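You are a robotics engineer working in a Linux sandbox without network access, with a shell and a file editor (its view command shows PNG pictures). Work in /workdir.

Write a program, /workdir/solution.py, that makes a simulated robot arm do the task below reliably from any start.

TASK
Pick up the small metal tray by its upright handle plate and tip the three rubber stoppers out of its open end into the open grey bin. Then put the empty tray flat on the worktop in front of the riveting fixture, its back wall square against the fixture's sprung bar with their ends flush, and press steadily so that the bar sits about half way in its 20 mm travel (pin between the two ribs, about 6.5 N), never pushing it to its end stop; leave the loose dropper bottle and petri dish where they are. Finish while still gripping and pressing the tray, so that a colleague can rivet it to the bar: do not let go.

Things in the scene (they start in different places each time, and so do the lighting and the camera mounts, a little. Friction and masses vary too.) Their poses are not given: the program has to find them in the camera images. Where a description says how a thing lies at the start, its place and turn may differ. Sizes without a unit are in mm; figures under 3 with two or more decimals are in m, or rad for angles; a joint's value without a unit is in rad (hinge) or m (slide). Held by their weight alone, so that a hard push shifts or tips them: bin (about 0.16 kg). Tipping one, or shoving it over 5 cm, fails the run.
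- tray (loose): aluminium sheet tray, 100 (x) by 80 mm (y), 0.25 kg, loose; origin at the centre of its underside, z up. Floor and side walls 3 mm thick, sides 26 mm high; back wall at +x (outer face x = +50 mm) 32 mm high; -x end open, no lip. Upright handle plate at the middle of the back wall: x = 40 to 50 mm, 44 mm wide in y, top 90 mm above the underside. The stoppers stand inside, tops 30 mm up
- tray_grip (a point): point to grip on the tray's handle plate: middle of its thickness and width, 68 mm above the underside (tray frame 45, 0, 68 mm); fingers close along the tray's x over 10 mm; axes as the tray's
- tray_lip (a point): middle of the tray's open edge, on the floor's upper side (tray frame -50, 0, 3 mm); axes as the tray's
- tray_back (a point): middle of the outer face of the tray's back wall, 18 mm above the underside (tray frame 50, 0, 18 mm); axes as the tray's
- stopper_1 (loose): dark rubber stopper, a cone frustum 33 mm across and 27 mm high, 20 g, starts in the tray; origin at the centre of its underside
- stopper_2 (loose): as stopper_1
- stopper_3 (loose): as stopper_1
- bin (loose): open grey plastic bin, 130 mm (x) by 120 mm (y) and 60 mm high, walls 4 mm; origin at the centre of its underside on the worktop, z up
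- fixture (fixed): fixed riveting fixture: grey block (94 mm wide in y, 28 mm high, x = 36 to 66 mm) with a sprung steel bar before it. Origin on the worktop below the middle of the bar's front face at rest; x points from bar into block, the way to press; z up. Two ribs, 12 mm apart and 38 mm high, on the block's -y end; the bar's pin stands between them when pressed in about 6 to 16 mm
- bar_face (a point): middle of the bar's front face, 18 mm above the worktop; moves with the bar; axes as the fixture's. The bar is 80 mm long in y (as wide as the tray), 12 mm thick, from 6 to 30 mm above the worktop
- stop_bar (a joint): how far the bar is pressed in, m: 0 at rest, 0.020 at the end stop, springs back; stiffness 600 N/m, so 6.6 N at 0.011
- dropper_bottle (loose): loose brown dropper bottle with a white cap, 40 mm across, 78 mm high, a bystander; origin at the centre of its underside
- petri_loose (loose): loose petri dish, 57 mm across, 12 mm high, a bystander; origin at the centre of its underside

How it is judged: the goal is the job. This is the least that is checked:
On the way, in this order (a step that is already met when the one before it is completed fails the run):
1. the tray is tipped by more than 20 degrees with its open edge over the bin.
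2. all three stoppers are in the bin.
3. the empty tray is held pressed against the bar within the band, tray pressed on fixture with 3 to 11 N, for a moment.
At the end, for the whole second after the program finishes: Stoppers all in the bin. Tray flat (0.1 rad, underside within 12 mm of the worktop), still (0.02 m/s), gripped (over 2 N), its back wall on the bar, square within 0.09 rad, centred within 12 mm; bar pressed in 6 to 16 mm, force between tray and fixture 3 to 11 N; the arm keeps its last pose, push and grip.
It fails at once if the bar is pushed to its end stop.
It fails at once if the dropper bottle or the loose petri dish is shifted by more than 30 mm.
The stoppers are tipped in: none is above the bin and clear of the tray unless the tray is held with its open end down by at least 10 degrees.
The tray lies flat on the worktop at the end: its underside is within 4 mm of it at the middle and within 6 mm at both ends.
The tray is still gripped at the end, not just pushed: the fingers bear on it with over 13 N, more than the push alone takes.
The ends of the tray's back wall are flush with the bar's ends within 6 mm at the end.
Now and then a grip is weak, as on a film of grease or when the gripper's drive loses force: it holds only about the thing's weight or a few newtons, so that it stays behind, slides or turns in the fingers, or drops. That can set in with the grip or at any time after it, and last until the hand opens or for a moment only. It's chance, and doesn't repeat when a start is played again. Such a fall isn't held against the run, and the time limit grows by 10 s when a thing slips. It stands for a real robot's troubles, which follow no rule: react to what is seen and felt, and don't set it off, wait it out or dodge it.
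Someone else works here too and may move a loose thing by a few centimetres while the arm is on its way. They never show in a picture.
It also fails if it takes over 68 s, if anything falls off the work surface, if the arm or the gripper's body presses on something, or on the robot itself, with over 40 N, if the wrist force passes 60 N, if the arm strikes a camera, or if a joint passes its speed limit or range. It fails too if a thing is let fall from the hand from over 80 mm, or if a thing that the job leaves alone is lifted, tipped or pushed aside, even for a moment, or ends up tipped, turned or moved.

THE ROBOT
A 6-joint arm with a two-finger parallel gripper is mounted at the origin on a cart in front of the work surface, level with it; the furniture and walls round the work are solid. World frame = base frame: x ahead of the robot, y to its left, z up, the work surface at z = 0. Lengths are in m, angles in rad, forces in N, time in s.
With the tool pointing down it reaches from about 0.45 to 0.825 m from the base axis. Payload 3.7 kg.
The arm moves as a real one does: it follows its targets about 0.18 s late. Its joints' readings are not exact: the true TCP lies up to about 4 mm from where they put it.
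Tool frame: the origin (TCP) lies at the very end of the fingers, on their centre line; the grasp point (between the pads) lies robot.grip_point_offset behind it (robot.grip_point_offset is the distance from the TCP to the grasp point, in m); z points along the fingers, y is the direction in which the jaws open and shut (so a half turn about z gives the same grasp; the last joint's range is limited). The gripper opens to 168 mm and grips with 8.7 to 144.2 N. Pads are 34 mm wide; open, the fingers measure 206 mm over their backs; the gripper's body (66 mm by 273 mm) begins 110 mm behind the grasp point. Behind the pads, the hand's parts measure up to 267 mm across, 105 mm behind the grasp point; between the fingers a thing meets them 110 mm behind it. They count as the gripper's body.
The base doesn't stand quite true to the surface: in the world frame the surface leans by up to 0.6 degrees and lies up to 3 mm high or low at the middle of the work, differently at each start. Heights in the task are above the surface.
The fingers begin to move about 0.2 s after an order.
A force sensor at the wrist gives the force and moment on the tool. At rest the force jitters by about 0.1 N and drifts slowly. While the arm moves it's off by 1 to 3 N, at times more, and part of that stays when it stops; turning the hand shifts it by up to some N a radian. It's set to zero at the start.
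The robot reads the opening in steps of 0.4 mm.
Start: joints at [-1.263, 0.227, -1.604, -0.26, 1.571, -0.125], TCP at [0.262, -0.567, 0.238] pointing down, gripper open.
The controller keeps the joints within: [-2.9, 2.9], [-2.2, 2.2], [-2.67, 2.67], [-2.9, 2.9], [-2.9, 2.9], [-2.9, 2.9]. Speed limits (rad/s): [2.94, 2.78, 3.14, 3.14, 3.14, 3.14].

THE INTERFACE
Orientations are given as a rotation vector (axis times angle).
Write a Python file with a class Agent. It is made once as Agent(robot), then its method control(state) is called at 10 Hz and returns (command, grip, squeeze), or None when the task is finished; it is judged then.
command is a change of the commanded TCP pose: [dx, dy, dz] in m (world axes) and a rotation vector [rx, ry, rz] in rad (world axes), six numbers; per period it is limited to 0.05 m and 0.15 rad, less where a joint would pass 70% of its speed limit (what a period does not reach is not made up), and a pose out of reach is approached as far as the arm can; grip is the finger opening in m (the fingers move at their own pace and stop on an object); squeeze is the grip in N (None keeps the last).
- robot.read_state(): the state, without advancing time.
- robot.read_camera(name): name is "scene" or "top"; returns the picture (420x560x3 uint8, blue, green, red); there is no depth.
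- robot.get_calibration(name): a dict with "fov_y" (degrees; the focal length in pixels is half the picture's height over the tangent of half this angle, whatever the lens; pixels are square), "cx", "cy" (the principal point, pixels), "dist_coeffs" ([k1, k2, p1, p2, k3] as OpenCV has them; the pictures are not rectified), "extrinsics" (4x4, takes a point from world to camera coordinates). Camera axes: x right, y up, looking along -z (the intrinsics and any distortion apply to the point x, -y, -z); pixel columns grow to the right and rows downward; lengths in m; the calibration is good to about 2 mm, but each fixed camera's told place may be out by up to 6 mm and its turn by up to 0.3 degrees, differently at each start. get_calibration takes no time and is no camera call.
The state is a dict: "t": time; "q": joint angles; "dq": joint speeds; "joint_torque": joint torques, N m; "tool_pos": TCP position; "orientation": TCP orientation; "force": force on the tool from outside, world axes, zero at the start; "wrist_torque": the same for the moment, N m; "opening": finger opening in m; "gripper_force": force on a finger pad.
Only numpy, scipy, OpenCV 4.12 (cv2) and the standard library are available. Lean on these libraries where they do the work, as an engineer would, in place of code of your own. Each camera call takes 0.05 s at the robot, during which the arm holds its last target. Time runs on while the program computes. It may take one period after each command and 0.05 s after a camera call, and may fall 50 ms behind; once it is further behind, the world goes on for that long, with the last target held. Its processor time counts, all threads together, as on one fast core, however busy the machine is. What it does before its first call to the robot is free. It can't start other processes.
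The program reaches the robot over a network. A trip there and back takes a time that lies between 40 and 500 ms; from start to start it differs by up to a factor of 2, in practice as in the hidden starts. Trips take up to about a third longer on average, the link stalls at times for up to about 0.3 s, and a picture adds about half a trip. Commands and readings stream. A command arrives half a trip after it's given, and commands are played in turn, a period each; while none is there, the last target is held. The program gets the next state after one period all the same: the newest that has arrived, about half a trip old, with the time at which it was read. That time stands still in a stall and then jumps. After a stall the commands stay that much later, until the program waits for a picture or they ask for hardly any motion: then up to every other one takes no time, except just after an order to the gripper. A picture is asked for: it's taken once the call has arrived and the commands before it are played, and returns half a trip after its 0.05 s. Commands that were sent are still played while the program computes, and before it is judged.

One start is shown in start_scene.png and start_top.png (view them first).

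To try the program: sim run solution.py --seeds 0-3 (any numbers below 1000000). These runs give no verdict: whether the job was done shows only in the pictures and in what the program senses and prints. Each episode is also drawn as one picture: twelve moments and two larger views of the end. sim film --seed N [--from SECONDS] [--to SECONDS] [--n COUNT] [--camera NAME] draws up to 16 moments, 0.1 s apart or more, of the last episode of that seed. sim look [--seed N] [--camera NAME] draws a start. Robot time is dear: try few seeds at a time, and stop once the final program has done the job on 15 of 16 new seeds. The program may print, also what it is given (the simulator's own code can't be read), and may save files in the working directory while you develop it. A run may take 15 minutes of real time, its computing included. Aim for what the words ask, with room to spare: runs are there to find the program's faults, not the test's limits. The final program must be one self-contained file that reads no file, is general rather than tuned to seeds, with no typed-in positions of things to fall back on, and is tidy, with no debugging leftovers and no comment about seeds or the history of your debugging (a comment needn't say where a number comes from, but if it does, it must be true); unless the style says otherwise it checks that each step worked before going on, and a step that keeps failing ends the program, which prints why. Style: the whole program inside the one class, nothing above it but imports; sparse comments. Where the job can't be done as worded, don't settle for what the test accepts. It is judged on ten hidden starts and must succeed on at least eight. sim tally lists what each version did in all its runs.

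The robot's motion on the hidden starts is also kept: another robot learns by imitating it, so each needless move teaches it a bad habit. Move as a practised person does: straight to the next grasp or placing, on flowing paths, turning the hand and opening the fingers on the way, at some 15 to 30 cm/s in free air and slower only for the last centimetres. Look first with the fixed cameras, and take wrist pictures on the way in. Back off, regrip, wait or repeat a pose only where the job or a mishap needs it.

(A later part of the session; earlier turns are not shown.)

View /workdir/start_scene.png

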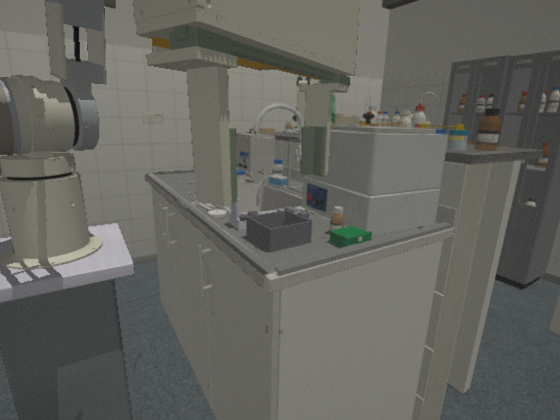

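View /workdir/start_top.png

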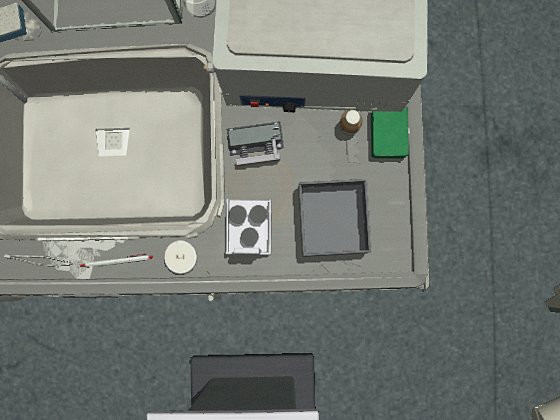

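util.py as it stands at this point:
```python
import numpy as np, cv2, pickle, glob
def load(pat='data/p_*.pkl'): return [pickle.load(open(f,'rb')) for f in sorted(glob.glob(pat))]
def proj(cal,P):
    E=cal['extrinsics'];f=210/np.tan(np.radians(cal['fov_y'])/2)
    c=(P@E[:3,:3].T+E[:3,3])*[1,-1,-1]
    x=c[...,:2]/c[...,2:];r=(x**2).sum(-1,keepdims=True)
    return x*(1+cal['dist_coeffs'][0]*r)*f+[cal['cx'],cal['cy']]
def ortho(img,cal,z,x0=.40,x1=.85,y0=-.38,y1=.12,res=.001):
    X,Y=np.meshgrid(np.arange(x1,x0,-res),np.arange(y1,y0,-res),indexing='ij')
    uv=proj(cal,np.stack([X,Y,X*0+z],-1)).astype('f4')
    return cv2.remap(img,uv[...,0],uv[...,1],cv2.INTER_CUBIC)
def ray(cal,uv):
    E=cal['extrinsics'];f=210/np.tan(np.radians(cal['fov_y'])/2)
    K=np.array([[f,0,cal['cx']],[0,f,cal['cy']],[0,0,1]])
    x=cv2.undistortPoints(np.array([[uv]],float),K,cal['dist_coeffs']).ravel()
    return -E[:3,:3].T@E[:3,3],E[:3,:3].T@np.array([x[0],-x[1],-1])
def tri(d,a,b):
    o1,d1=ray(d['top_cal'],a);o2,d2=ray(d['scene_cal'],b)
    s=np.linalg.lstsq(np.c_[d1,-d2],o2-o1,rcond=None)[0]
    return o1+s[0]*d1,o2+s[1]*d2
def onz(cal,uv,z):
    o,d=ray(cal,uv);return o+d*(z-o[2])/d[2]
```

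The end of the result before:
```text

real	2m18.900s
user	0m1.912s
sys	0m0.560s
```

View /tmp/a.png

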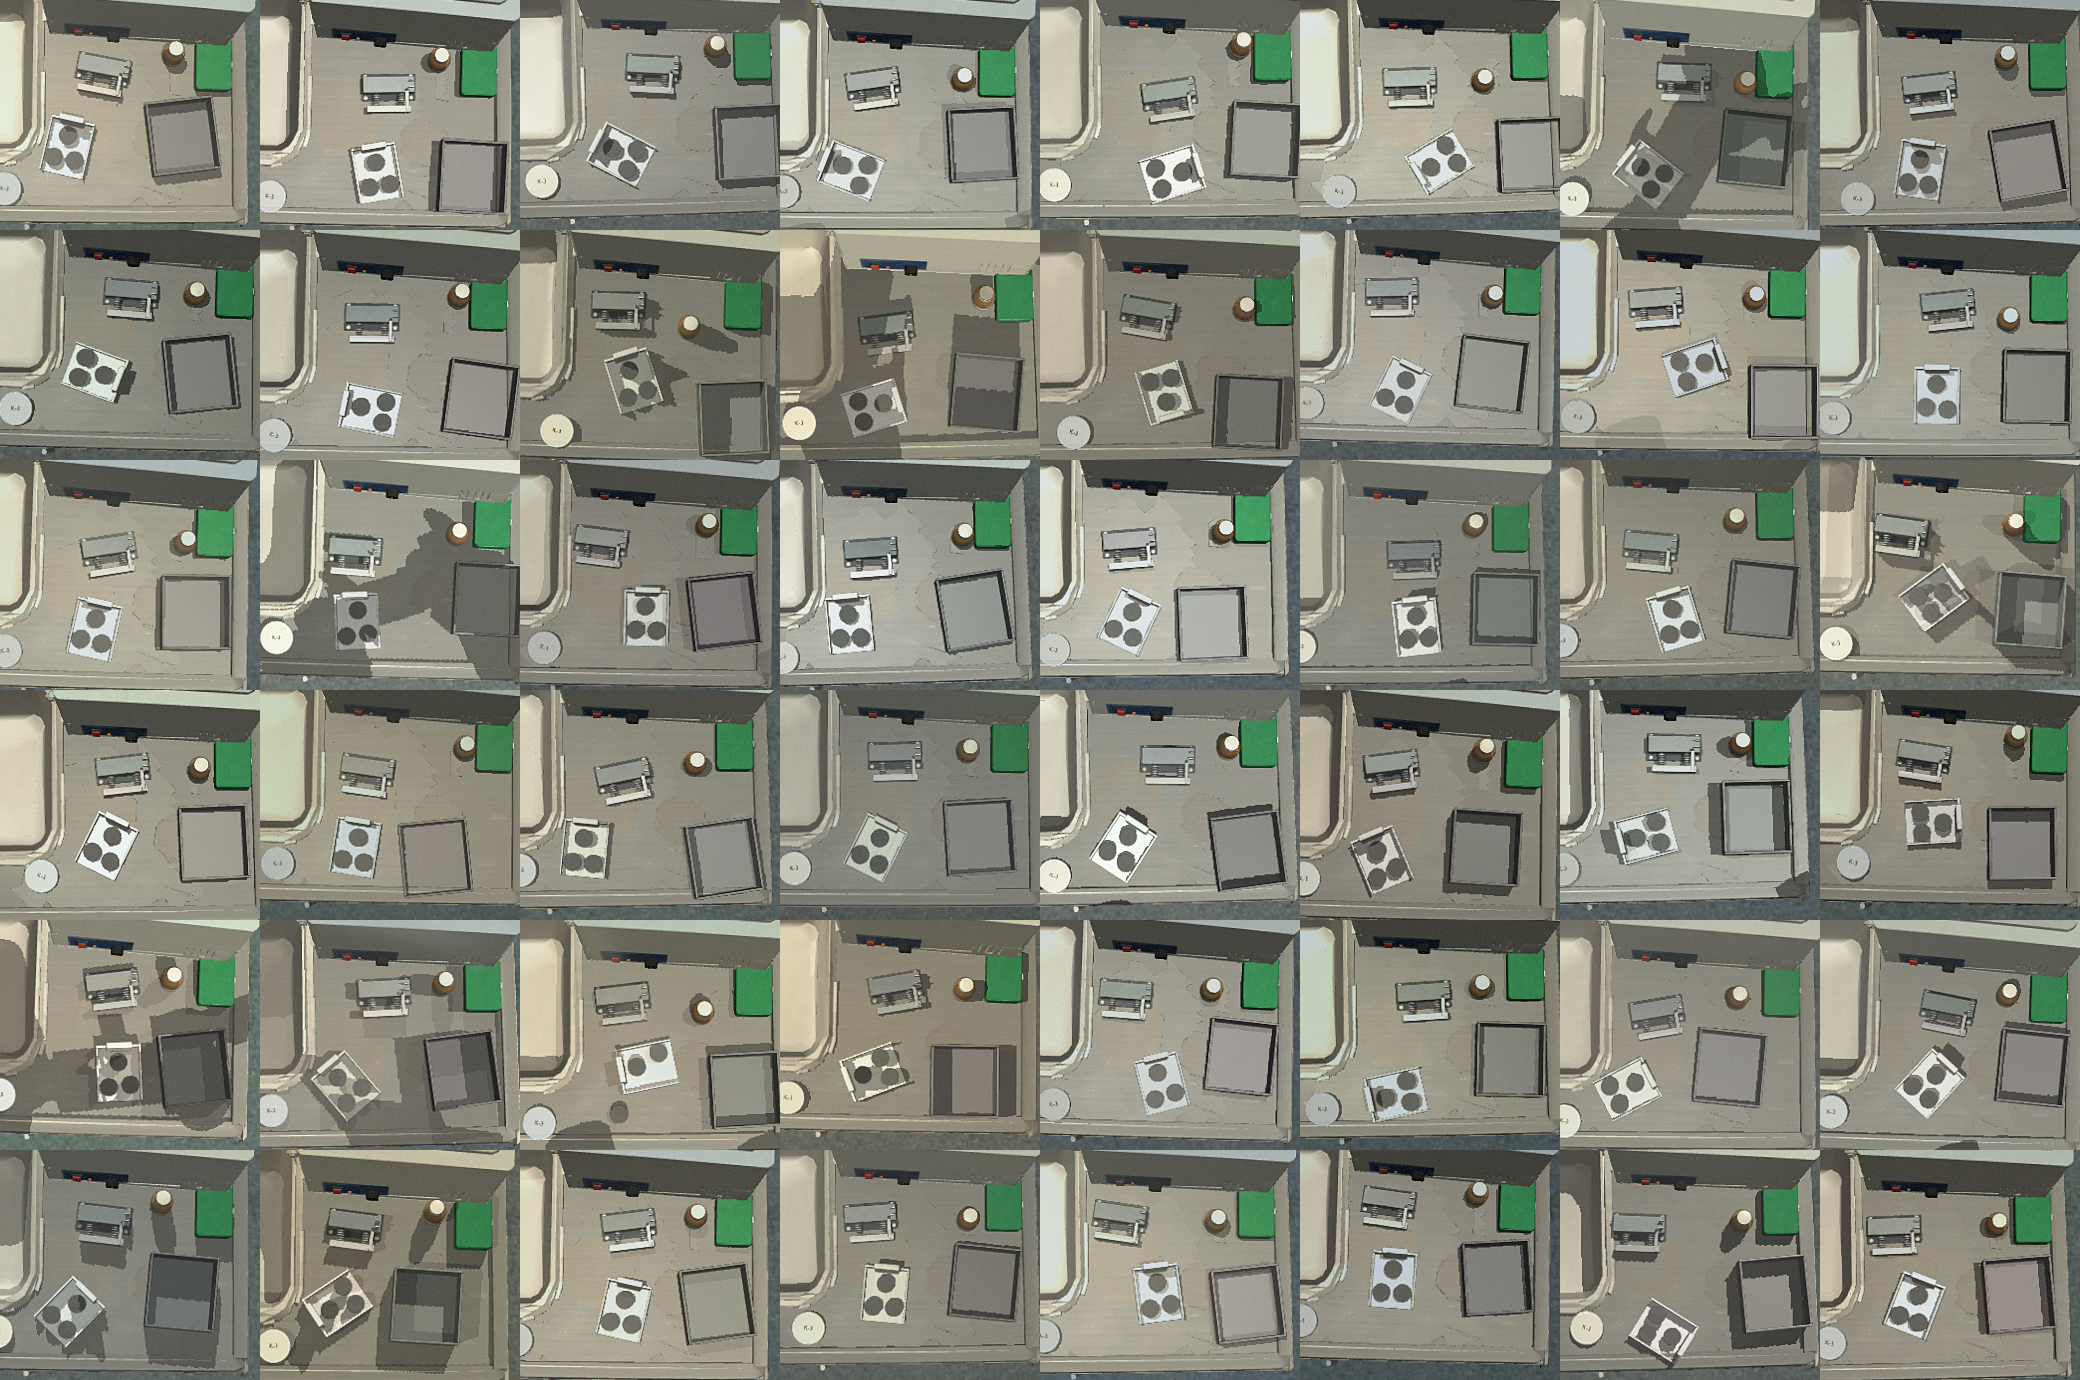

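```bash
cd /workdir; python -c "
import cv2,numpy as np
im=[cv2.resize(cv2.imread('looks/%d.png'%s)[150:310,180:380],None,fx=3.3,fy=3.3,interpolation=cv2.INTER_CUBIC) for s in (134,138,146,123,141,135)]
cv2.imwrite('/tmp/a.png',np.vstack([np.hstack(im[i:i+3]) for i in range(0,6,3)]))
im=[cv2.imread('looks/%d.png'%s)[80:310,180:440] for s in range(148,160)]
cv2.imwrite('/tmp/b.png',np.vstack([np.hstack(im[i:i+6]) for i in range(0,12,6)]))"
```

View /tmp/a.png

View /tmp/b.png

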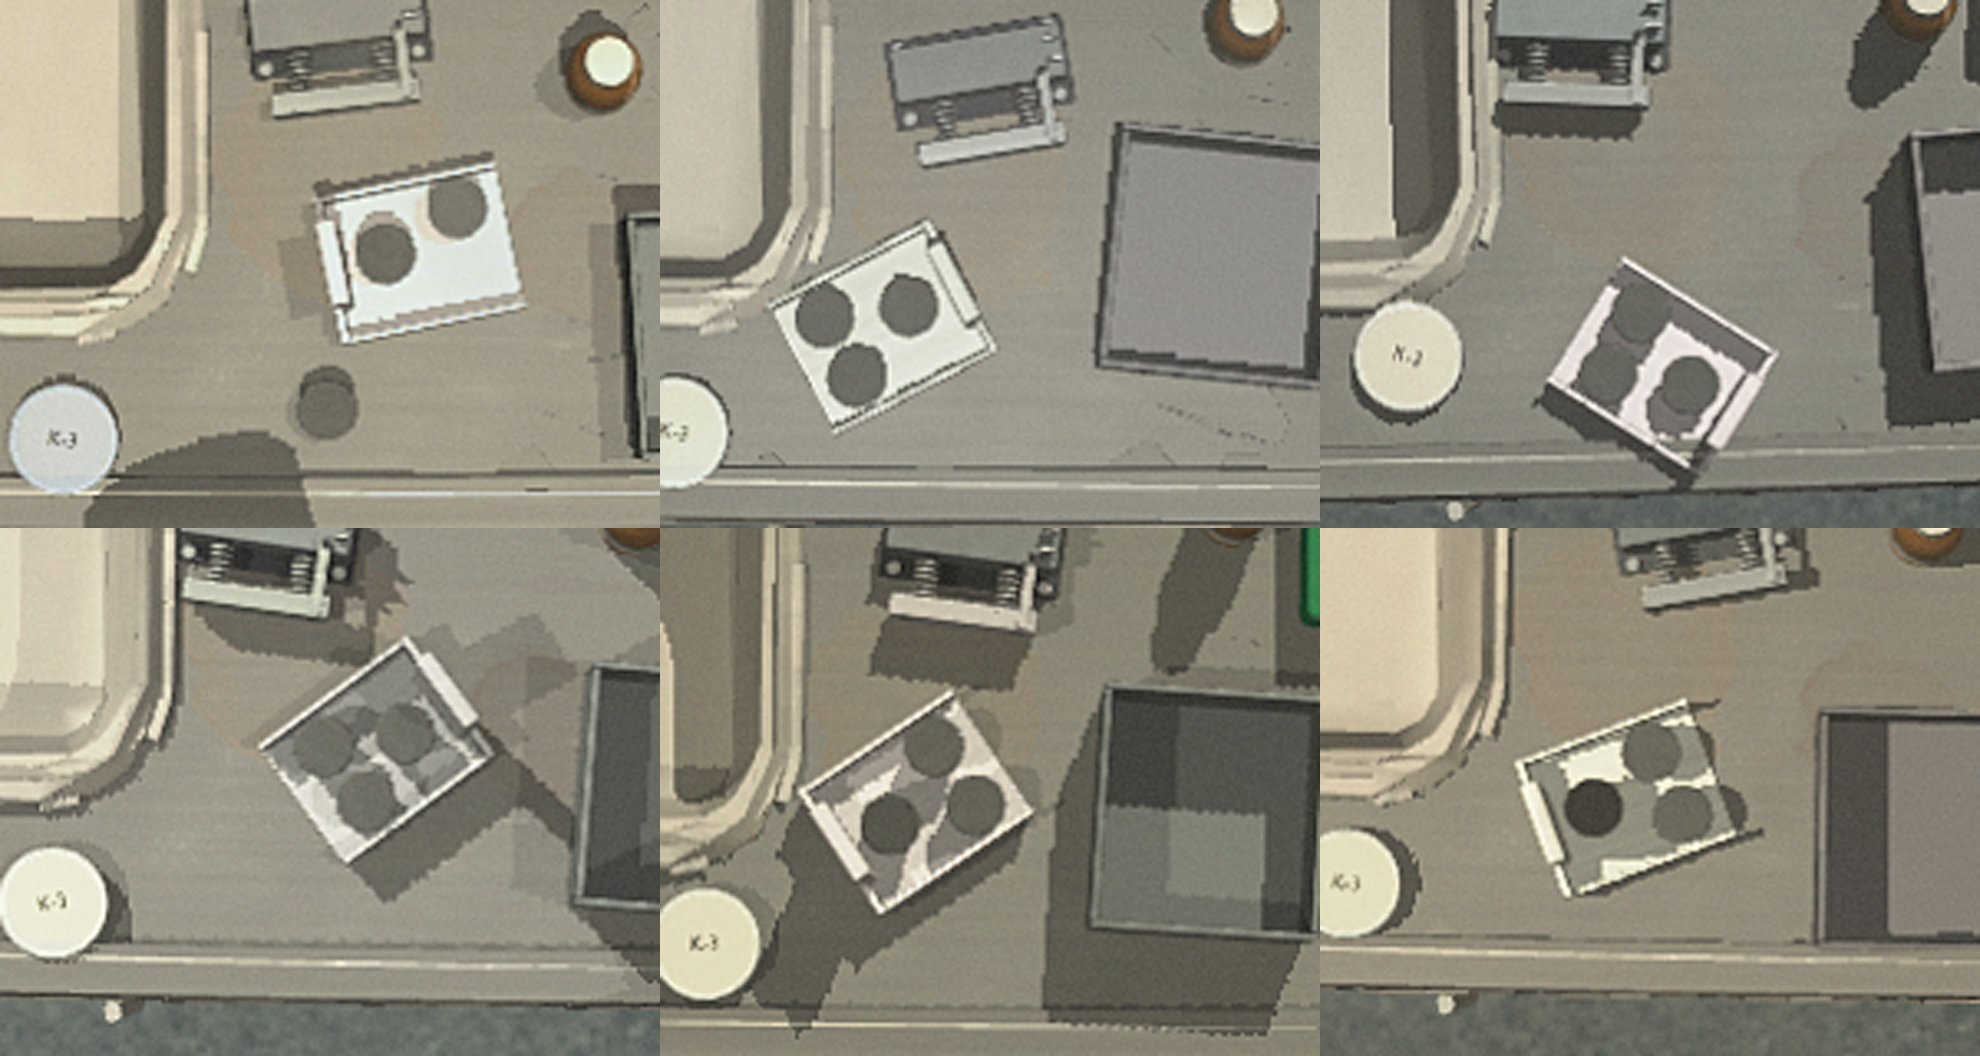

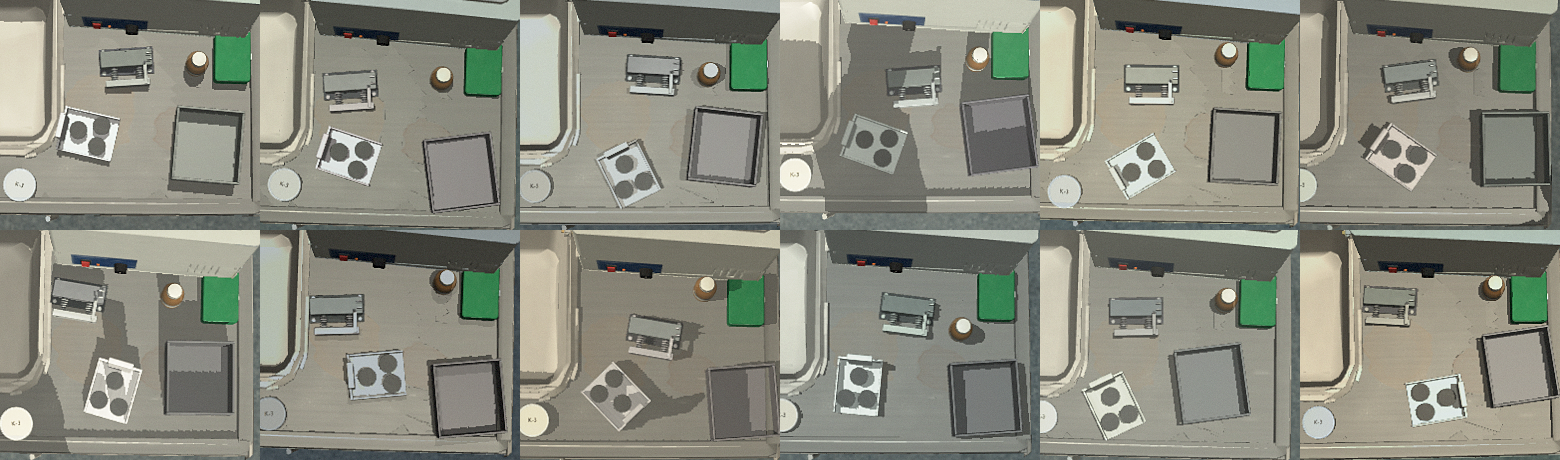

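```bash
cd /workdir; cat > per.py <<'E'
import numpy as np, cv2
from scipy.optimize import minimize
from scipy.spatial.transform import Rotation as Rot
class Per:
    def __init__(s):
        s.tray=s.outline([(-50,50,37,40,26,'yY'),(-50,50,-40,-37,26,'yY'),(47,50,22,40,32,'xX'),(47,50,-40,-22,32,'xX'),(40,50,-22,22,90,'xXyY'),(40,50,-22,22,90,'xXyY'),(-50,0,-37,37,3,'x')])
        s.tray=s.outline([(-50,50,-40,40,26,'yY'),(0,50,22,40,32,'X'),(0,50,-40,-22,32,'X'),(40,50,-22,22,90,'xXyY'),(-50,0,-37,37,3,'x'),(-50,44,37,40,26,'y',.5),(-50,44,-40,-37,26,'Y',.5)])
        s.bin=s.outline([(-65,65,-60,60,60,'xXyY'),(-61,61,-56,56,60,'xXyY',-1)])
        s.fix=s.outline([(0,12,-40,40,30,'xXyY'),(36,66,-47,47,28,'xXyY')])
    @staticmethod
    def outline(faces):
        rows=[]
        for x0,x1,y0,y1,z,sides,*w in faces:
            ends={'x':((x0,y0),(x0,y1),(1,0)),'X':((x1,y0),(x1,y1),(-1,0)),'y':((x0,y0),(x1,y0),(0,1)),'Y':((x0,y1),(x1,y1),(0,-1))}
            for k in sides:
                a,b,n=map(np.array,ends[k]);m=max(2,int(np.linalg.norm(b-a)/2.5));W=w[0] if w else 1
                for u in (np.arange(m)+.5)/m: rows.append([*(a+u*(b-a))/1e3,z/1e3,*n*np.sign(W),0,abs(W)])
        return np.array(rows)
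    def project(s,P):
        cal=s.cal;E=cal['extrinsics'];f=210/np.tan(np.radians(cal['fov_y'])/2)
        c=(P@E[:3,:3].T+E[:3,3])*[1,-1,-1]
        x=c[...,:2]/c[...,2:];r=(x**2).sum(-1,keepdims=True)
        return (x*(1+cal['dist_coeffs'][0]*r)*f+[cal['cx'],cal['cy']]).astype('f4')
    def see(s,img,cal):
        s.cal=cal;s.g=np.log(cv2.GaussianBlur(cv2.cvtColor(img,cv2.COLOR_BGR2GRAY).astype('f4'),(0,0),.5)+10)
    def sample(s,P):
        return cv2.remap(s.g,s.project(P),None,cv2.INTER_LINEAR,borderMode=cv2.BORDER_REPLICATE)
    def score(s,m,p):
        c,n=np.cos(p[2]),np.sin(p[2]);R=np.array([[c,-n,0],[n,c,0],[0,0,1]])
        P=m[:,:3]@R.T+[p[0],p[1],0];N=m[:,3:6]@R.T*.0014
        v=s.sample(np.stack([P+N,P-N]))
        return np.average(np.tanh((v[0]-v[1])/.25),weights=m[:,6])
    def find(s,m,zs,c=(.6,-.12),half=.3,K=6):
        res=.002;n=int(half/res);ax=np.arange(-n,n+1)*res
        X,Y=np.meshgrid(c[0]+ax,c[1]+ax,indexing='ij')
        g=s.sample(np.stack([X,Y,X*0+zs],-1))
        G=np.dstack(np.gradient(g))*2;mag=np.linalg.norm(G,axis=2,keepdims=True)+1e-6
        G=(G*np.tanh(mag/.25)/mag).astype('f4')
        mm=m[abs(m[:,2]-zs)<.03];r=int(np.linalg.norm(mm[:,:2],axis=1).max()/res)+2
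        cand=[]
        for a in np.radians(np.arange(-180,180,4)):
            R=np.array([[np.cos(a),-np.sin(a)],[np.sin(a),np.cos(a)]])
            k=np.zeros((2*r+1,2*r+1,2),'f4');ij=np.rint(mm[:,:2]@R.T/res).astype(int)+r
            np.add.at(k,(ij[:,0],ij[:,1]),mm[:,3:5]@R.T*mm[:,6:])
            o=cv2.matchTemplate(G,k,cv2.TM_CCORR);_,v,_,(j,i)=cv2.minMaxLoc(o)
            cand.append((v,ax[i+r]+c[0],ax[j+r]+c[1],a))
        cand.sort(reverse=True);out=[]
        for v,*p in cand[:K]:
            r_=minimize(lambda q:-s.score(m,q),p,method='Nelder-Mead',options=dict(initial_simplex=p+np.vstack([np.zeros(3),np.diag([.002,.002,.03])]),xatol=3e-4,fatol=1e-3))
            out.append((-r_.fun,*r_.x))
        out.sort(reverse=True);return np.array(out)
if __name__=='__main__':
    from util import *
    import time;cv2.setNumThreads(1)
    np.set_printoptions(precision=3,suppress=True,linewidth=200)
    D=load();items=[(i,d['top'],d['top_cal']) for i,d in enumerate(D)]+[(i,cv2.imread('looks/%d.png'%i),D[3]['top_cal']) for i in range(100,160)]+[(-1,cv2.imread('start_top.png'),D[3]['top_cal'])]
    p=Per();ims=[]
    for i,img,cal in items:
        t=time.process_time();p.see(img,cal);big=cv2.resize(img,None,fx=2,fy=2);L=[]
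        for m,z in((p.tray,.026),(p.bin,.06),(p.fix,.029)):
            o=p.find(m,z);L+=[o[0]];q=o[0,1:]
            far=[x[0] for x in o if np.hypot(*(x[1:3]-q[:2]))>.006 or abs(np.sin((x[3]-q[2])/2))>.1];L+=[round(float(max(far+[0])),2)]
            for u in p.project(Rot.from_rotvec([0,0,q[2]]).apply(m[:,:3])+[q[0],q[1],0]): big[int(u[1]*2+1),int(u[0]*2+1)]=(0,0,255)
        print(i,*L,round(time.process_time()-t,2));ims.append(big[170:610,380:880])
    ims+=[ims[0]*0]*3
    for k in range(3):cv2.imwrite('/tmp/o%d.png'%k,np.vstack([np.hstack(ims[i:i+6]) for i in range(24*k,24*k+24,6)]))
E
python per.py
```

```text
0 [ 0.699  0.474 -0.043 -0.841] 0.56 [ 0.476  0.507 -0.264  3.009] 0.48 [ 0.769  0.593 -0.065  0.048] 0.5 1.34
1 [ 0.818  0.494 -0.053 -0.59 ] 0.67 [ 0.63   0.515 -0.213  3.008] 0.63 [ 0.854  0.606 -0.053 -0.168] 0.48 1.31
2 [ 0.784  0.488 -0.039 -1.074] 0.68 [ 0.515  0.524 -0.278  0.064] 0.52 [ 0.862  0.604 -0.113 -0.198] 0.48 1.35
3 [ 0.418  0.518 -0.278 -1.63 ] 0.34 [ 0.418  0.503 -0.278  1.506] 0.42 [ 0.678  0.56  -0.046  0.061] 0.43 1.32
4 [ 0.646  0.54  -0.113 -1.404] 0.51 [ 0.486  0.482 -0.269  3.002] 0.49 [ 0.821  0.611 -0.073 -0.089] 0.42 1.31
5 [ 0.632  0.464 -0.124  1.21 ] 0.49 [ 0.308  0.443 -0.28   1.474] 0.31 [ 0.835  0.592 -0.053 -0.179] 0.43 1.28
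6 [ 0.493  0.474 -0.069 -1.662] 0.41 [ 0.456  0.531 -0.269  3.092] 0.46 [ 0.764  0.561 -0.08  -0.046] 0.46 1.29
7 [ 0.696  0.485 -0.126  0.094] 0.57 [ 0.286  0.444 -0.268  0.013] 0.29 [ 0.79   0.584 -0.074 -0.104] 0.43 1.27
100 [ 0.704  0.498 -0.017 -0.239] 0.49 [ 0.52   0.512 -0.223  0.105] 0.52 [ 0.807  0.592 -0.075 -0.208] 0.47 1.28
101 [ 0.709  0.449 -0.107  0.156] 0.62 [ 0.363  0.414 -0.256  1.529] 0.36 [ 0.83   0.557 -0.129  0.004] 0.46 1.34
102 [ 0.777  0.483 -0.078  1.086] 0.58 [ 0.678  0.5   -0.306  0.034] 0.68 [ 0.829  0.592 -0.134 -0.059] 0.5 1.38
103 [ 0.648  0.454 -0.023  1.185] 0.42 [ 0.571  0.498 -0.258 -3.103] 0.48 [ 0.848  0.566 -0.07   0.125] 0.43 1.28
104 [ 0.691  0.447 -0.134 -1.282] 0.51 [ 0.425  0.492 -0.281  3.06 ] 0.42 [ 0.812  0.545 -0.136  0.146] 0.46 1.28
105 [ 0.6    0.469 -0.147  2.102] 0.4 [ 0.512  0.467 -0.311 -3.113] 0.51 [ 0.799  0.568 -0.096  0.023] 0.45 1.24
106 [ 0.674  0.448 -0.054  0.899] 0.45 [ 0.559  0.49  -0.245  3.019] 0.56 [ 0.863  0.577 -0.119 -0.047] 0.49 1.25
107 [ 0.737  0.455 -0.075 -0.158] 0.43 [ 0.509  0.468 -0.267  0.153] 0.51 [ 0.838  0.558 -0.099  0.1  ] 0.43 1.25
108 [ 0.688  0.505 -0.067 -1.942] 0.51 [ 0.616  0.49  -0.254  0.088] 0.62 [ 0.865  0.601 -0.13  -0.097] 0.61 1.24
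109 [ 0.424  0.435 -0.282 -1.743] 0.42 [ 0.512  0.448 -0.284  1.419] 0.51 [ 0.833  0.557 -0.098 -0.021] 0.48 1.22
110 [ 0.792  0.489 -0.1    0.291] 0.47 [ 0.718  0.419 -0.276  0.022] 0.72 [ 0.87   0.581 -0.073 -0.036] 0.56 1.25
111 [ 0.704  0.441 -0.064 -1.292] 0.57 [ 0.388  0.464 -0.265  3.034] 0.39 [ 0.759  0.538 -0.094  0.106] 0.46 1.27
112 [ 0.72   0.467 -0.119 -2.859] 0.6 [ 0.556  0.421 -0.266  3.07 ] 0.56 [ 0.802  0.568 -0.083 -0.195] 0.48 1.22
113 [ 0.423  0.516 -0.236 -1.707] 0.34 [ 0.242  0.644 -0.04   3.053] 0.24 [ 0.623  0.605 -0.053  0.003] 0.61 1.22
114 [ 0.708  0.513 -0.139 -1.264] 0.47 [ 0.5    0.441 -0.294 -0.021] 0.5 [ 0.82   0.586 -0.073  0.059] 0.66 1.24
115 [ 0.614  0.463 -0.105 -0.029] 0.39 [ 0.326  0.464 -0.277  1.53 ] 0.33 [ 0.806  0.58  -0.132  0.092] 0.52 1.22
116 [ 0.581  0.456 -0.066 -0.235] 0.41 [ 0.447  0.478 -0.242  1.547] 0.45 [ 0.769  0.554 -0.1    0.144] 0.43 1.22
117 [ 0.634  0.47  -0.07   0.029] 0.49 [ 0.385  0.505 -0.303  3.071] 0.39 [ 0.866  0.552 -0.064 -0.092] 0.6 1.28
118 [ 0.802  0.476 -0.123 -0.042] 0.65 [ 0.572  0.483 -0.261  0.099] 0.57 [ 0.805  0.571 -0.037 -0.143] 0.46 1.26
119 [ 0.683  0.466 -0.02   0.08 ] 0.46 [ 0.387  0.487 -0.243  0.152] 0.39 [ 0.719  0.549 -0.063  0.057] 0.47 1.26
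120 [ 0.423  0.482 -0.198 -1.544] 0.39 [ 0.282  0.662 -0.018 -0.013] 0.28 [ 0.794  0.565 -0.061  0.071] 0.44 1.27
121 [ 0.823  0.459 -0.105  0.095] 0.68 [ 0.388  0.488 -0.263 -0.041] 0.39 [ 0.679  0.545 -0.103  0.018] 0.44 1.28
122 [ 0.757  0.474 -0.103  0.279] 0.55 [ 0.49   0.497 -0.257  3.029] 0.49 [ 0.802  0.561 -0.056 -0.111] 0.45 1.2
123 [ 0.864  0.513 -0.101 -0.945] 0.63 [ 0.788  0.486 -0.271  3.046] 0.79 [ 0.905  0.59  -0.037 -0.155] 0.57 1.26
124 [ 0.757  0.48  -0.087 -0.465] 0.61 [ 0.322  0.469 -0.273  1.598] 0.32 [ 0.764  0.573 -0.123  0.109] 0.66 1.26
125 [ 0.589  0.477 -0.066 -0.173] 0.52 [ 0.304  0.461 -0.199  0.069] 0.3 [ 0.773  0.571 -0.083 -0.16 ] 0.42 1.28
126 [ 0.485  0.469 -0.011  3.036] 0.41 [ 0.622  0.461 -0.259  0.133] 0.62 [ 0.865  0.561 -0.093  0.194] 0.46 1.27
127 [ 0.653  0.476 -0.068 -0.475] 0.56 [ 0.496  0.496 -0.249  1.615] 0.5 [ 0.806  0.597 -0.105  0.011] 0.63 1.22
128 [ 0.825  0.477 -0.046 -0.589] 0.69 [ 0.542  0.467 -0.267  0.113] 0.54 [ 0.903  0.59  -0.127 -0.023] 0.51 1.25
129 [ 0.748  0.456 -0.043  0.384] 0.5 [ 0.387  0.474 -0.228  3.065] 0.39 [ 0.865  0.579 -0.068  0.12 ] 0.49 1.3
130 [ 0.729  0.498 -0.052  1.821] 0.68 [ 0.634  0.527 -0.248  0.016] 0.63 [ 0.871  0.612 -0.102 -0.028] 0.62 1.29
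131 [ 0.635  0.523 -0.1   -1.524] 0.57 [ 0.462  0.483 -0.257 -0.015] 0.46 [ 0.747  0.597 -0.076 -0.174] 0.46 1.26
132 [ 0.823  0.485 -0.111  0.017] 0.68 [ 0.359  0.471 -0.085  1.578] 0.36 [ 0.858  0.601 -0.105  0.12 ] 0.51 1.23
133 [ 0.823  0.463 -0.051  0.695] 0.59 [ 0.514  0.485 -0.259  0.125] 0.51 [ 0.879  0.585 -0.123  0.038] 0.59 1.18
134 [ 0.767  0.496 -0.124  1.756] 0.67 [ 0.422  0.443 -0.286 -3.112] 0.42 [ 0.888  0.575 -0.086  0.105] 0.52 1.21
135 [ 0.832  0.487 -0.063  1.917] 0.71 [ 0.555  0.459 -0.225 -0.027] 0.56 [ 0.755  0.595 -0.113  0.161] 0.46 1.23
136 [ 0.426  0.528 -0.252 -1.697] 0.34 [ 0.355  0.514 -0.252  1.449] 0.35 [ 0.629  0.584 -0.038 -0.095] 0.57 1.25
137 [ 0.426  0.517 -0.298  3.11 ] 0.42 [ 0.614  0.497 -0.271 -0.04 ] 0.61 [ 0.869  0.579 -0.123  0.053] 0.44 1.24
138 [ 0.637  0.456 -0.017 -1.102] 0.56 [ 0.456  0.492 -0.2    3.025] 0.46 [ 0.762  0.549 -0.079  0.156] 0.41 1.25
139 [ 0.757  0.466 -0.093 -0.759] 0.62 [ 0.805  0.491 -0.276  3.023] 0.8 [ 0.834  0.557 -0.118 -0.21 ] 0.66 1.26
140 [ 0.801  0.471 -0.021 -0.791] 0.7 [ 0.658  0.501 -0.221  3.035] 0.66 [ 0.859  0.593 -0.079 -0.14 ] 0.55 1.24
141 [ 0.87   0.486 -0.036  2.146] 0.82 [ 0.696  0.477 -0.194  3.062] 0.7 [ 0.891  0.582 -0.062 -0.15 ] 0.55 1.22
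142 [ 0.622  0.473 -0.082 -0.238] 0.38 [ 0.441  0.475 -0.244  1.692] 0.44 [ 0.815  0.581 -0.098  0.108] 0.67 1.19
143 [ 0.688  0.5   -0.084 -0.108] 0.55 [ 0.495  0.517 -0.263  3.026] 0.49 [ 0.804  0.595 -0.063  0.056] 0.6 1.17
144 [ 0.712  0.502 -0.109  0.113] 0.49 [ 0.691  0.479 -0.267  0.097] 0.69 [ 0.747  0.597 -0.034 -0.166] 0.51 1.17
145 [ 0.444  0.543 -0.243 -1.536] 0.35 [ 0.405  0.527 -0.25  -3.104] 0.34 [ 0.842  0.623 -0.05  -0.158] 0.71 1.19
146 [ 0.773  0.435 -0.083 -2.137] 0.68 [ 0.529  0.499 -0.28   0.081] 0.53 [ 0.769  0.577 -0.037 -0.051] 0.7 1.2
147 [ 0.831  0.481 -0.066 -0.384] 0.58 [ 0.453  0.497 -0.252  0.07 ] 0.45 [ 0.882  0.573 -0.032  0.029] 0.63 1.18
148 [ 0.714  0.52  -0.055  1.331] 0.51 [ 0.478  0.495 -0.267  3.042] 0.48 [ 0.723  0.604 -0.128  0.059] 0.64 1.18
149 [ 0.666  0.48  -0.056  1.243] 0.46 [ 0.475  0.453 -0.253  0.106] 0.47 [ 0.843  0.561 -0.062  0.052] 0.59 1.19
150 [ 0.726  0.447 -0.091  0.443] 0.59 [ 0.803  0.492 -0.262  3.013] 0.8 [ 0.869  0.59  -0.134 -0.086] 0.57 1.2
151 [ 0.633  0.501 -0.065  1.217] 0.42 [ 0.614  0.512 -0.288  0.106] 0.61 [ 0.73   0.568 -0.141  0.057] 0.37 1.18
152 [ 0.54   0.461 -0.076  2.085] 0.49 [ 0.338  0.498 -0.263  3.06 ] 0.34 [ 0.869  0.572 -0.098 -0.019] 0.51 1.19
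153 [ 0.71   0.478 -0.078  0.945] 0.53 [ 0.691  0.488 -0.282 -0.012] 0.69 [ 0.855  0.579 -0.102  0.118] 0.51 1.18
154 [ 0.765  0.471 -0.099 -0.296] 0.67 [ 0.578  0.49  -0.255 -0.029] 0.58 [ 0.845  0.6   -0.031 -0.179] 0.62 1.19
155 [ 0.502  0.481 -0.261 -1.503] 0.4 [ 0.54   0.454 -0.269  0.065] 0.54 [ 0.854  0.573 -0.036  0.017] 0.73 1.19
156 [ 0.758  0.461 -0.068 -2.391] 0.58 [ 0.644  0.447 -0.294  0.057] 0.64 [ 0.842  0.531 -0.131 -0.186] 0.47 1.23
157 [ 0.783  0.48  -0.036 -0.107] 0.63 [ 0.733  0.455 -0.262  0.05 ] 0.73 [ 0.824  0.573 -0.121 -0.144] 0.46 1.2
158 [ 0.787  0.445 -0.029  0.428] 0.52 [ 0.248  0.784 -0.301  1.459] 0.25 [ 0.693  0.569 -0.07   0.003] 0.58 1.2
159 [ 0.555  0.453 -0.141 -1.413] 0.49 [ 0.255  0.435 -0.161  1.726] 0.25 [ 0.618  0.59  -0.043 -0.073] 0.54 1.23
-1 [ 0.838  0.496 -0.02  -3.16 ] 0.6 [ 0.375  0.463 -0.042  0.01 ] 0.37 [ 0.787  0.612 -0.039  0.126] 0.46 1.21
```

```bash
cd /workdir; python -c "
import cv2,numpy as np
im=[cv2.resize(cv2.imread('looks/%d.png'%s)[130:310,210:450],None,fx=2.7,fy=2.7,interpolation=cv2.INTER_CUBIC) for s in (113,120,158,159,132,126,136,145,155)]
cv2.imwrite('/tmp/a.png',np.vstack([np.hstack(im[i:i+3]) for i in range(0,9,3)]))"
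```

View /tmp/a.png

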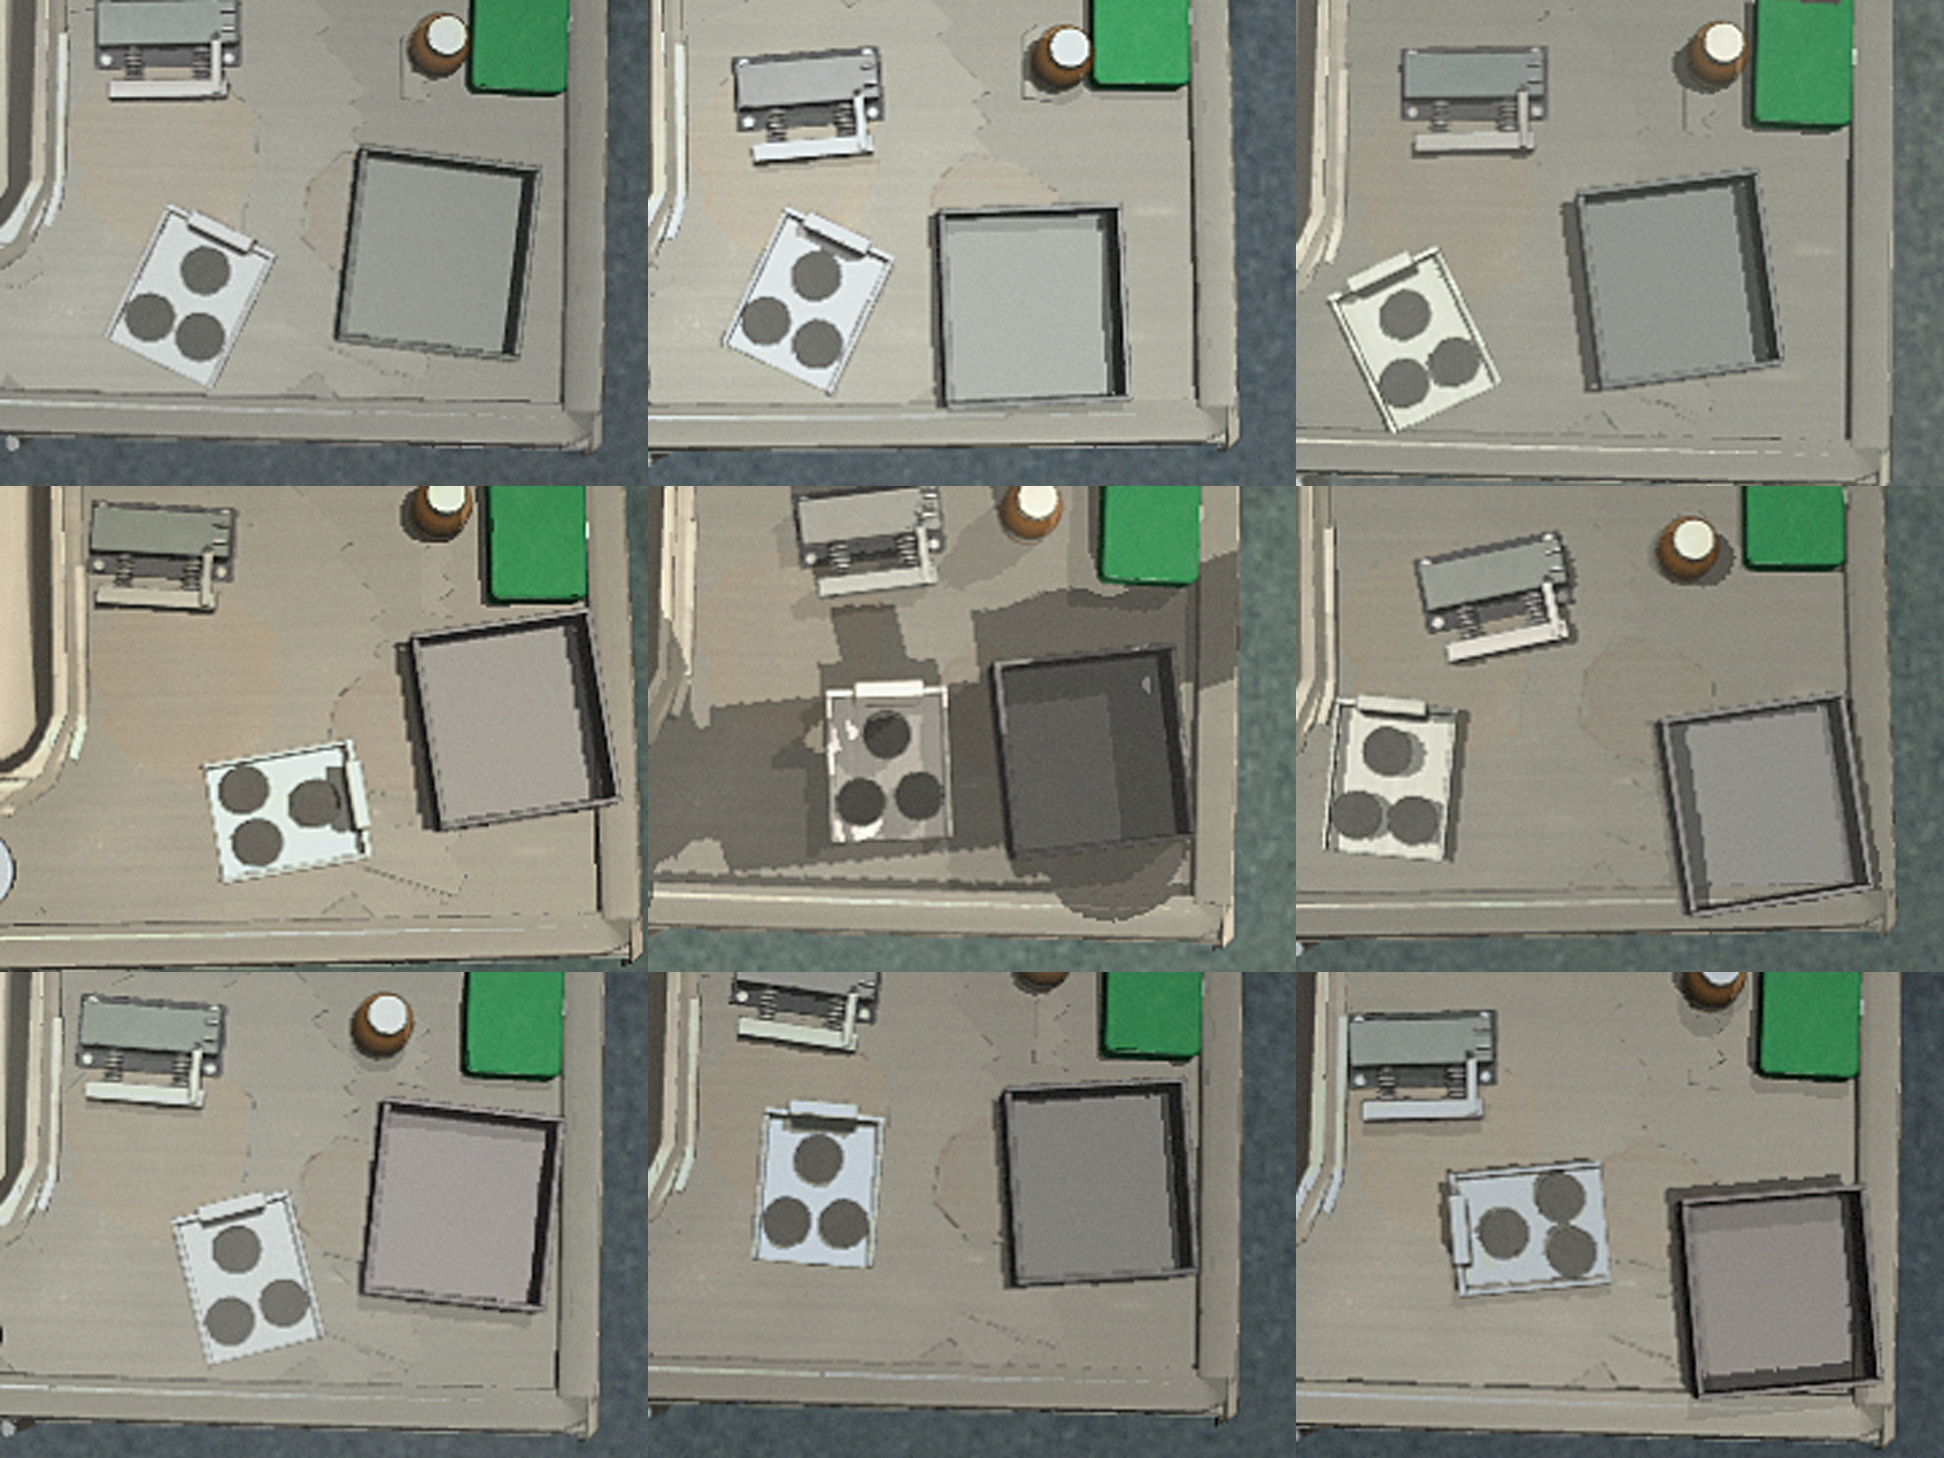

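```bash
cd /workdir; cat > ex1.py <<'E'
import numpy as np, cv2, pickle
from scipy.spatial.transform import Rotation as Rot
class Agent:
    def __init__(s, robot):
        s.r=robot; s.log=[]; s.pics=[]; s.st=robot.read_state()
        s.R=Rot.from_rotvec(s.st['orientation']); s.p=s.st['tool_pos'].copy()
        m=s.R.as_matrix(); s.x=np.r_[s.p,np.arctan2(m[1,0],m[0,0]),0]; s.g=.168; s.sq=80; s.task=s.run(); s.tag=''
    def control(s,st):
        s.st=st; s.log.append((s.tag,s.x.copy(),st))
        try: return next(s.task)
        except StopIteration:
            pickle.dump((s.log,s.pics,{n:s.r.get_calibration(n) for n in('top','scene')}),open('data/ex1.pkl','wb')); return None
    def step(s,x):
        R=Rot.from_euler('ZYX',[x[3],-x[4],np.pi]); c=np.r_[x[:3]-s.p,(R*s.R.inv()).as_rotvec()]
        s.R,s.p,s.x=R,x[:3].copy(),x.copy(); return c,s.g,s.sq
    def go(s,x,T,w=0):
        a=s.x.copy();x=np.array(x,float);n=int(T*10)
        for i in range(1,n+1): yield s.step(a+(x-a)*(1-np.cos(np.pi*i/n))/2)
        for i in range(w): yield s.step(s.x)
    def pic(s,n):
        a=s.r.read_camera('top');b=s.r.read_camera('scene');s.pics.append((n,a,b,s.r.read_state()));s.tag=n
    def run(s):
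        s.pic('start');y=.094;h=np.array([.485,-.126])+.045*np.array([np.cos(y),np.sin(y)]);s.g=.08
        yield from s.go([.48,-.25,.2,y,0],2,3);s.pic('way')
        yield from s.go([*h,.13,y,0],1.2,4);s.pic('hover')
        yield from s.go([*h,.0565,y,0],1,4);s.pic('down');s.g=0
        yield from s.go(s.x,1.2);s.pic('grip')
        yield from s.go([*h,.16,y,0],1.2,4);s.pic('up')
        def tip(a,y,lip):
            R=Rot.from_euler('ZY',[y,-a]);return [*(lip-R.apply([-.095,0,-.0535])),y,a]
        L=np.array([.485,-.262,.085])
        yield from s.go(tip(0,.7,L),1.5,3);s.pic('t0')
        for a in(20,30,38,46,54):
            yield from s.go(tip(np.radians(a),.7,L),.8,5);s.pic('t%d'%a)
        y=-.104;u=np.array([np.cos(y),np.sin(y)]);f=np.array([.584,-.074])
        yield from s.go([.53,-.17,.17,.3,.3],1.5,3);s.pic('back')
        yield from s.go([*(f-.025*u),.14,y,0],1.2,3);s.pic('over')
        yield from s.go([*(f-.025*u),.064,y,0],1.2,3);s.pic('low')
        s.F0=s.st['force'].copy()
        for i in range(40):
            if s.st['force'][2]-s.F0[2]>5:break
            yield s.step(s.x-[0,0,.0004,0,0])
        yield from s.go(s.x,.6);s.pic('touch')
        yield from s.go(s.x+[0,0,.003,0,0],.6,5)
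        for i in range(50):
            if -(s.st['force']-s.F0)[:2]@u>6:break
            yield s.step(s.x+np.r_[u*.001,0,0,0])
        yield from s.go(s.x,2);s.pic('press')
E
sim run ex1.py --seeds 7
```

```text
seed 7: ran (38.53 s)
  peaks (forces smoothed over 0.04 s; joint_speed as a share of its limit): {'wrist_N': 17.22, 'joint_speed': 0.35}
seed 7 drawn, picture: /workdir/pics/film_9_7.png
1 run
```

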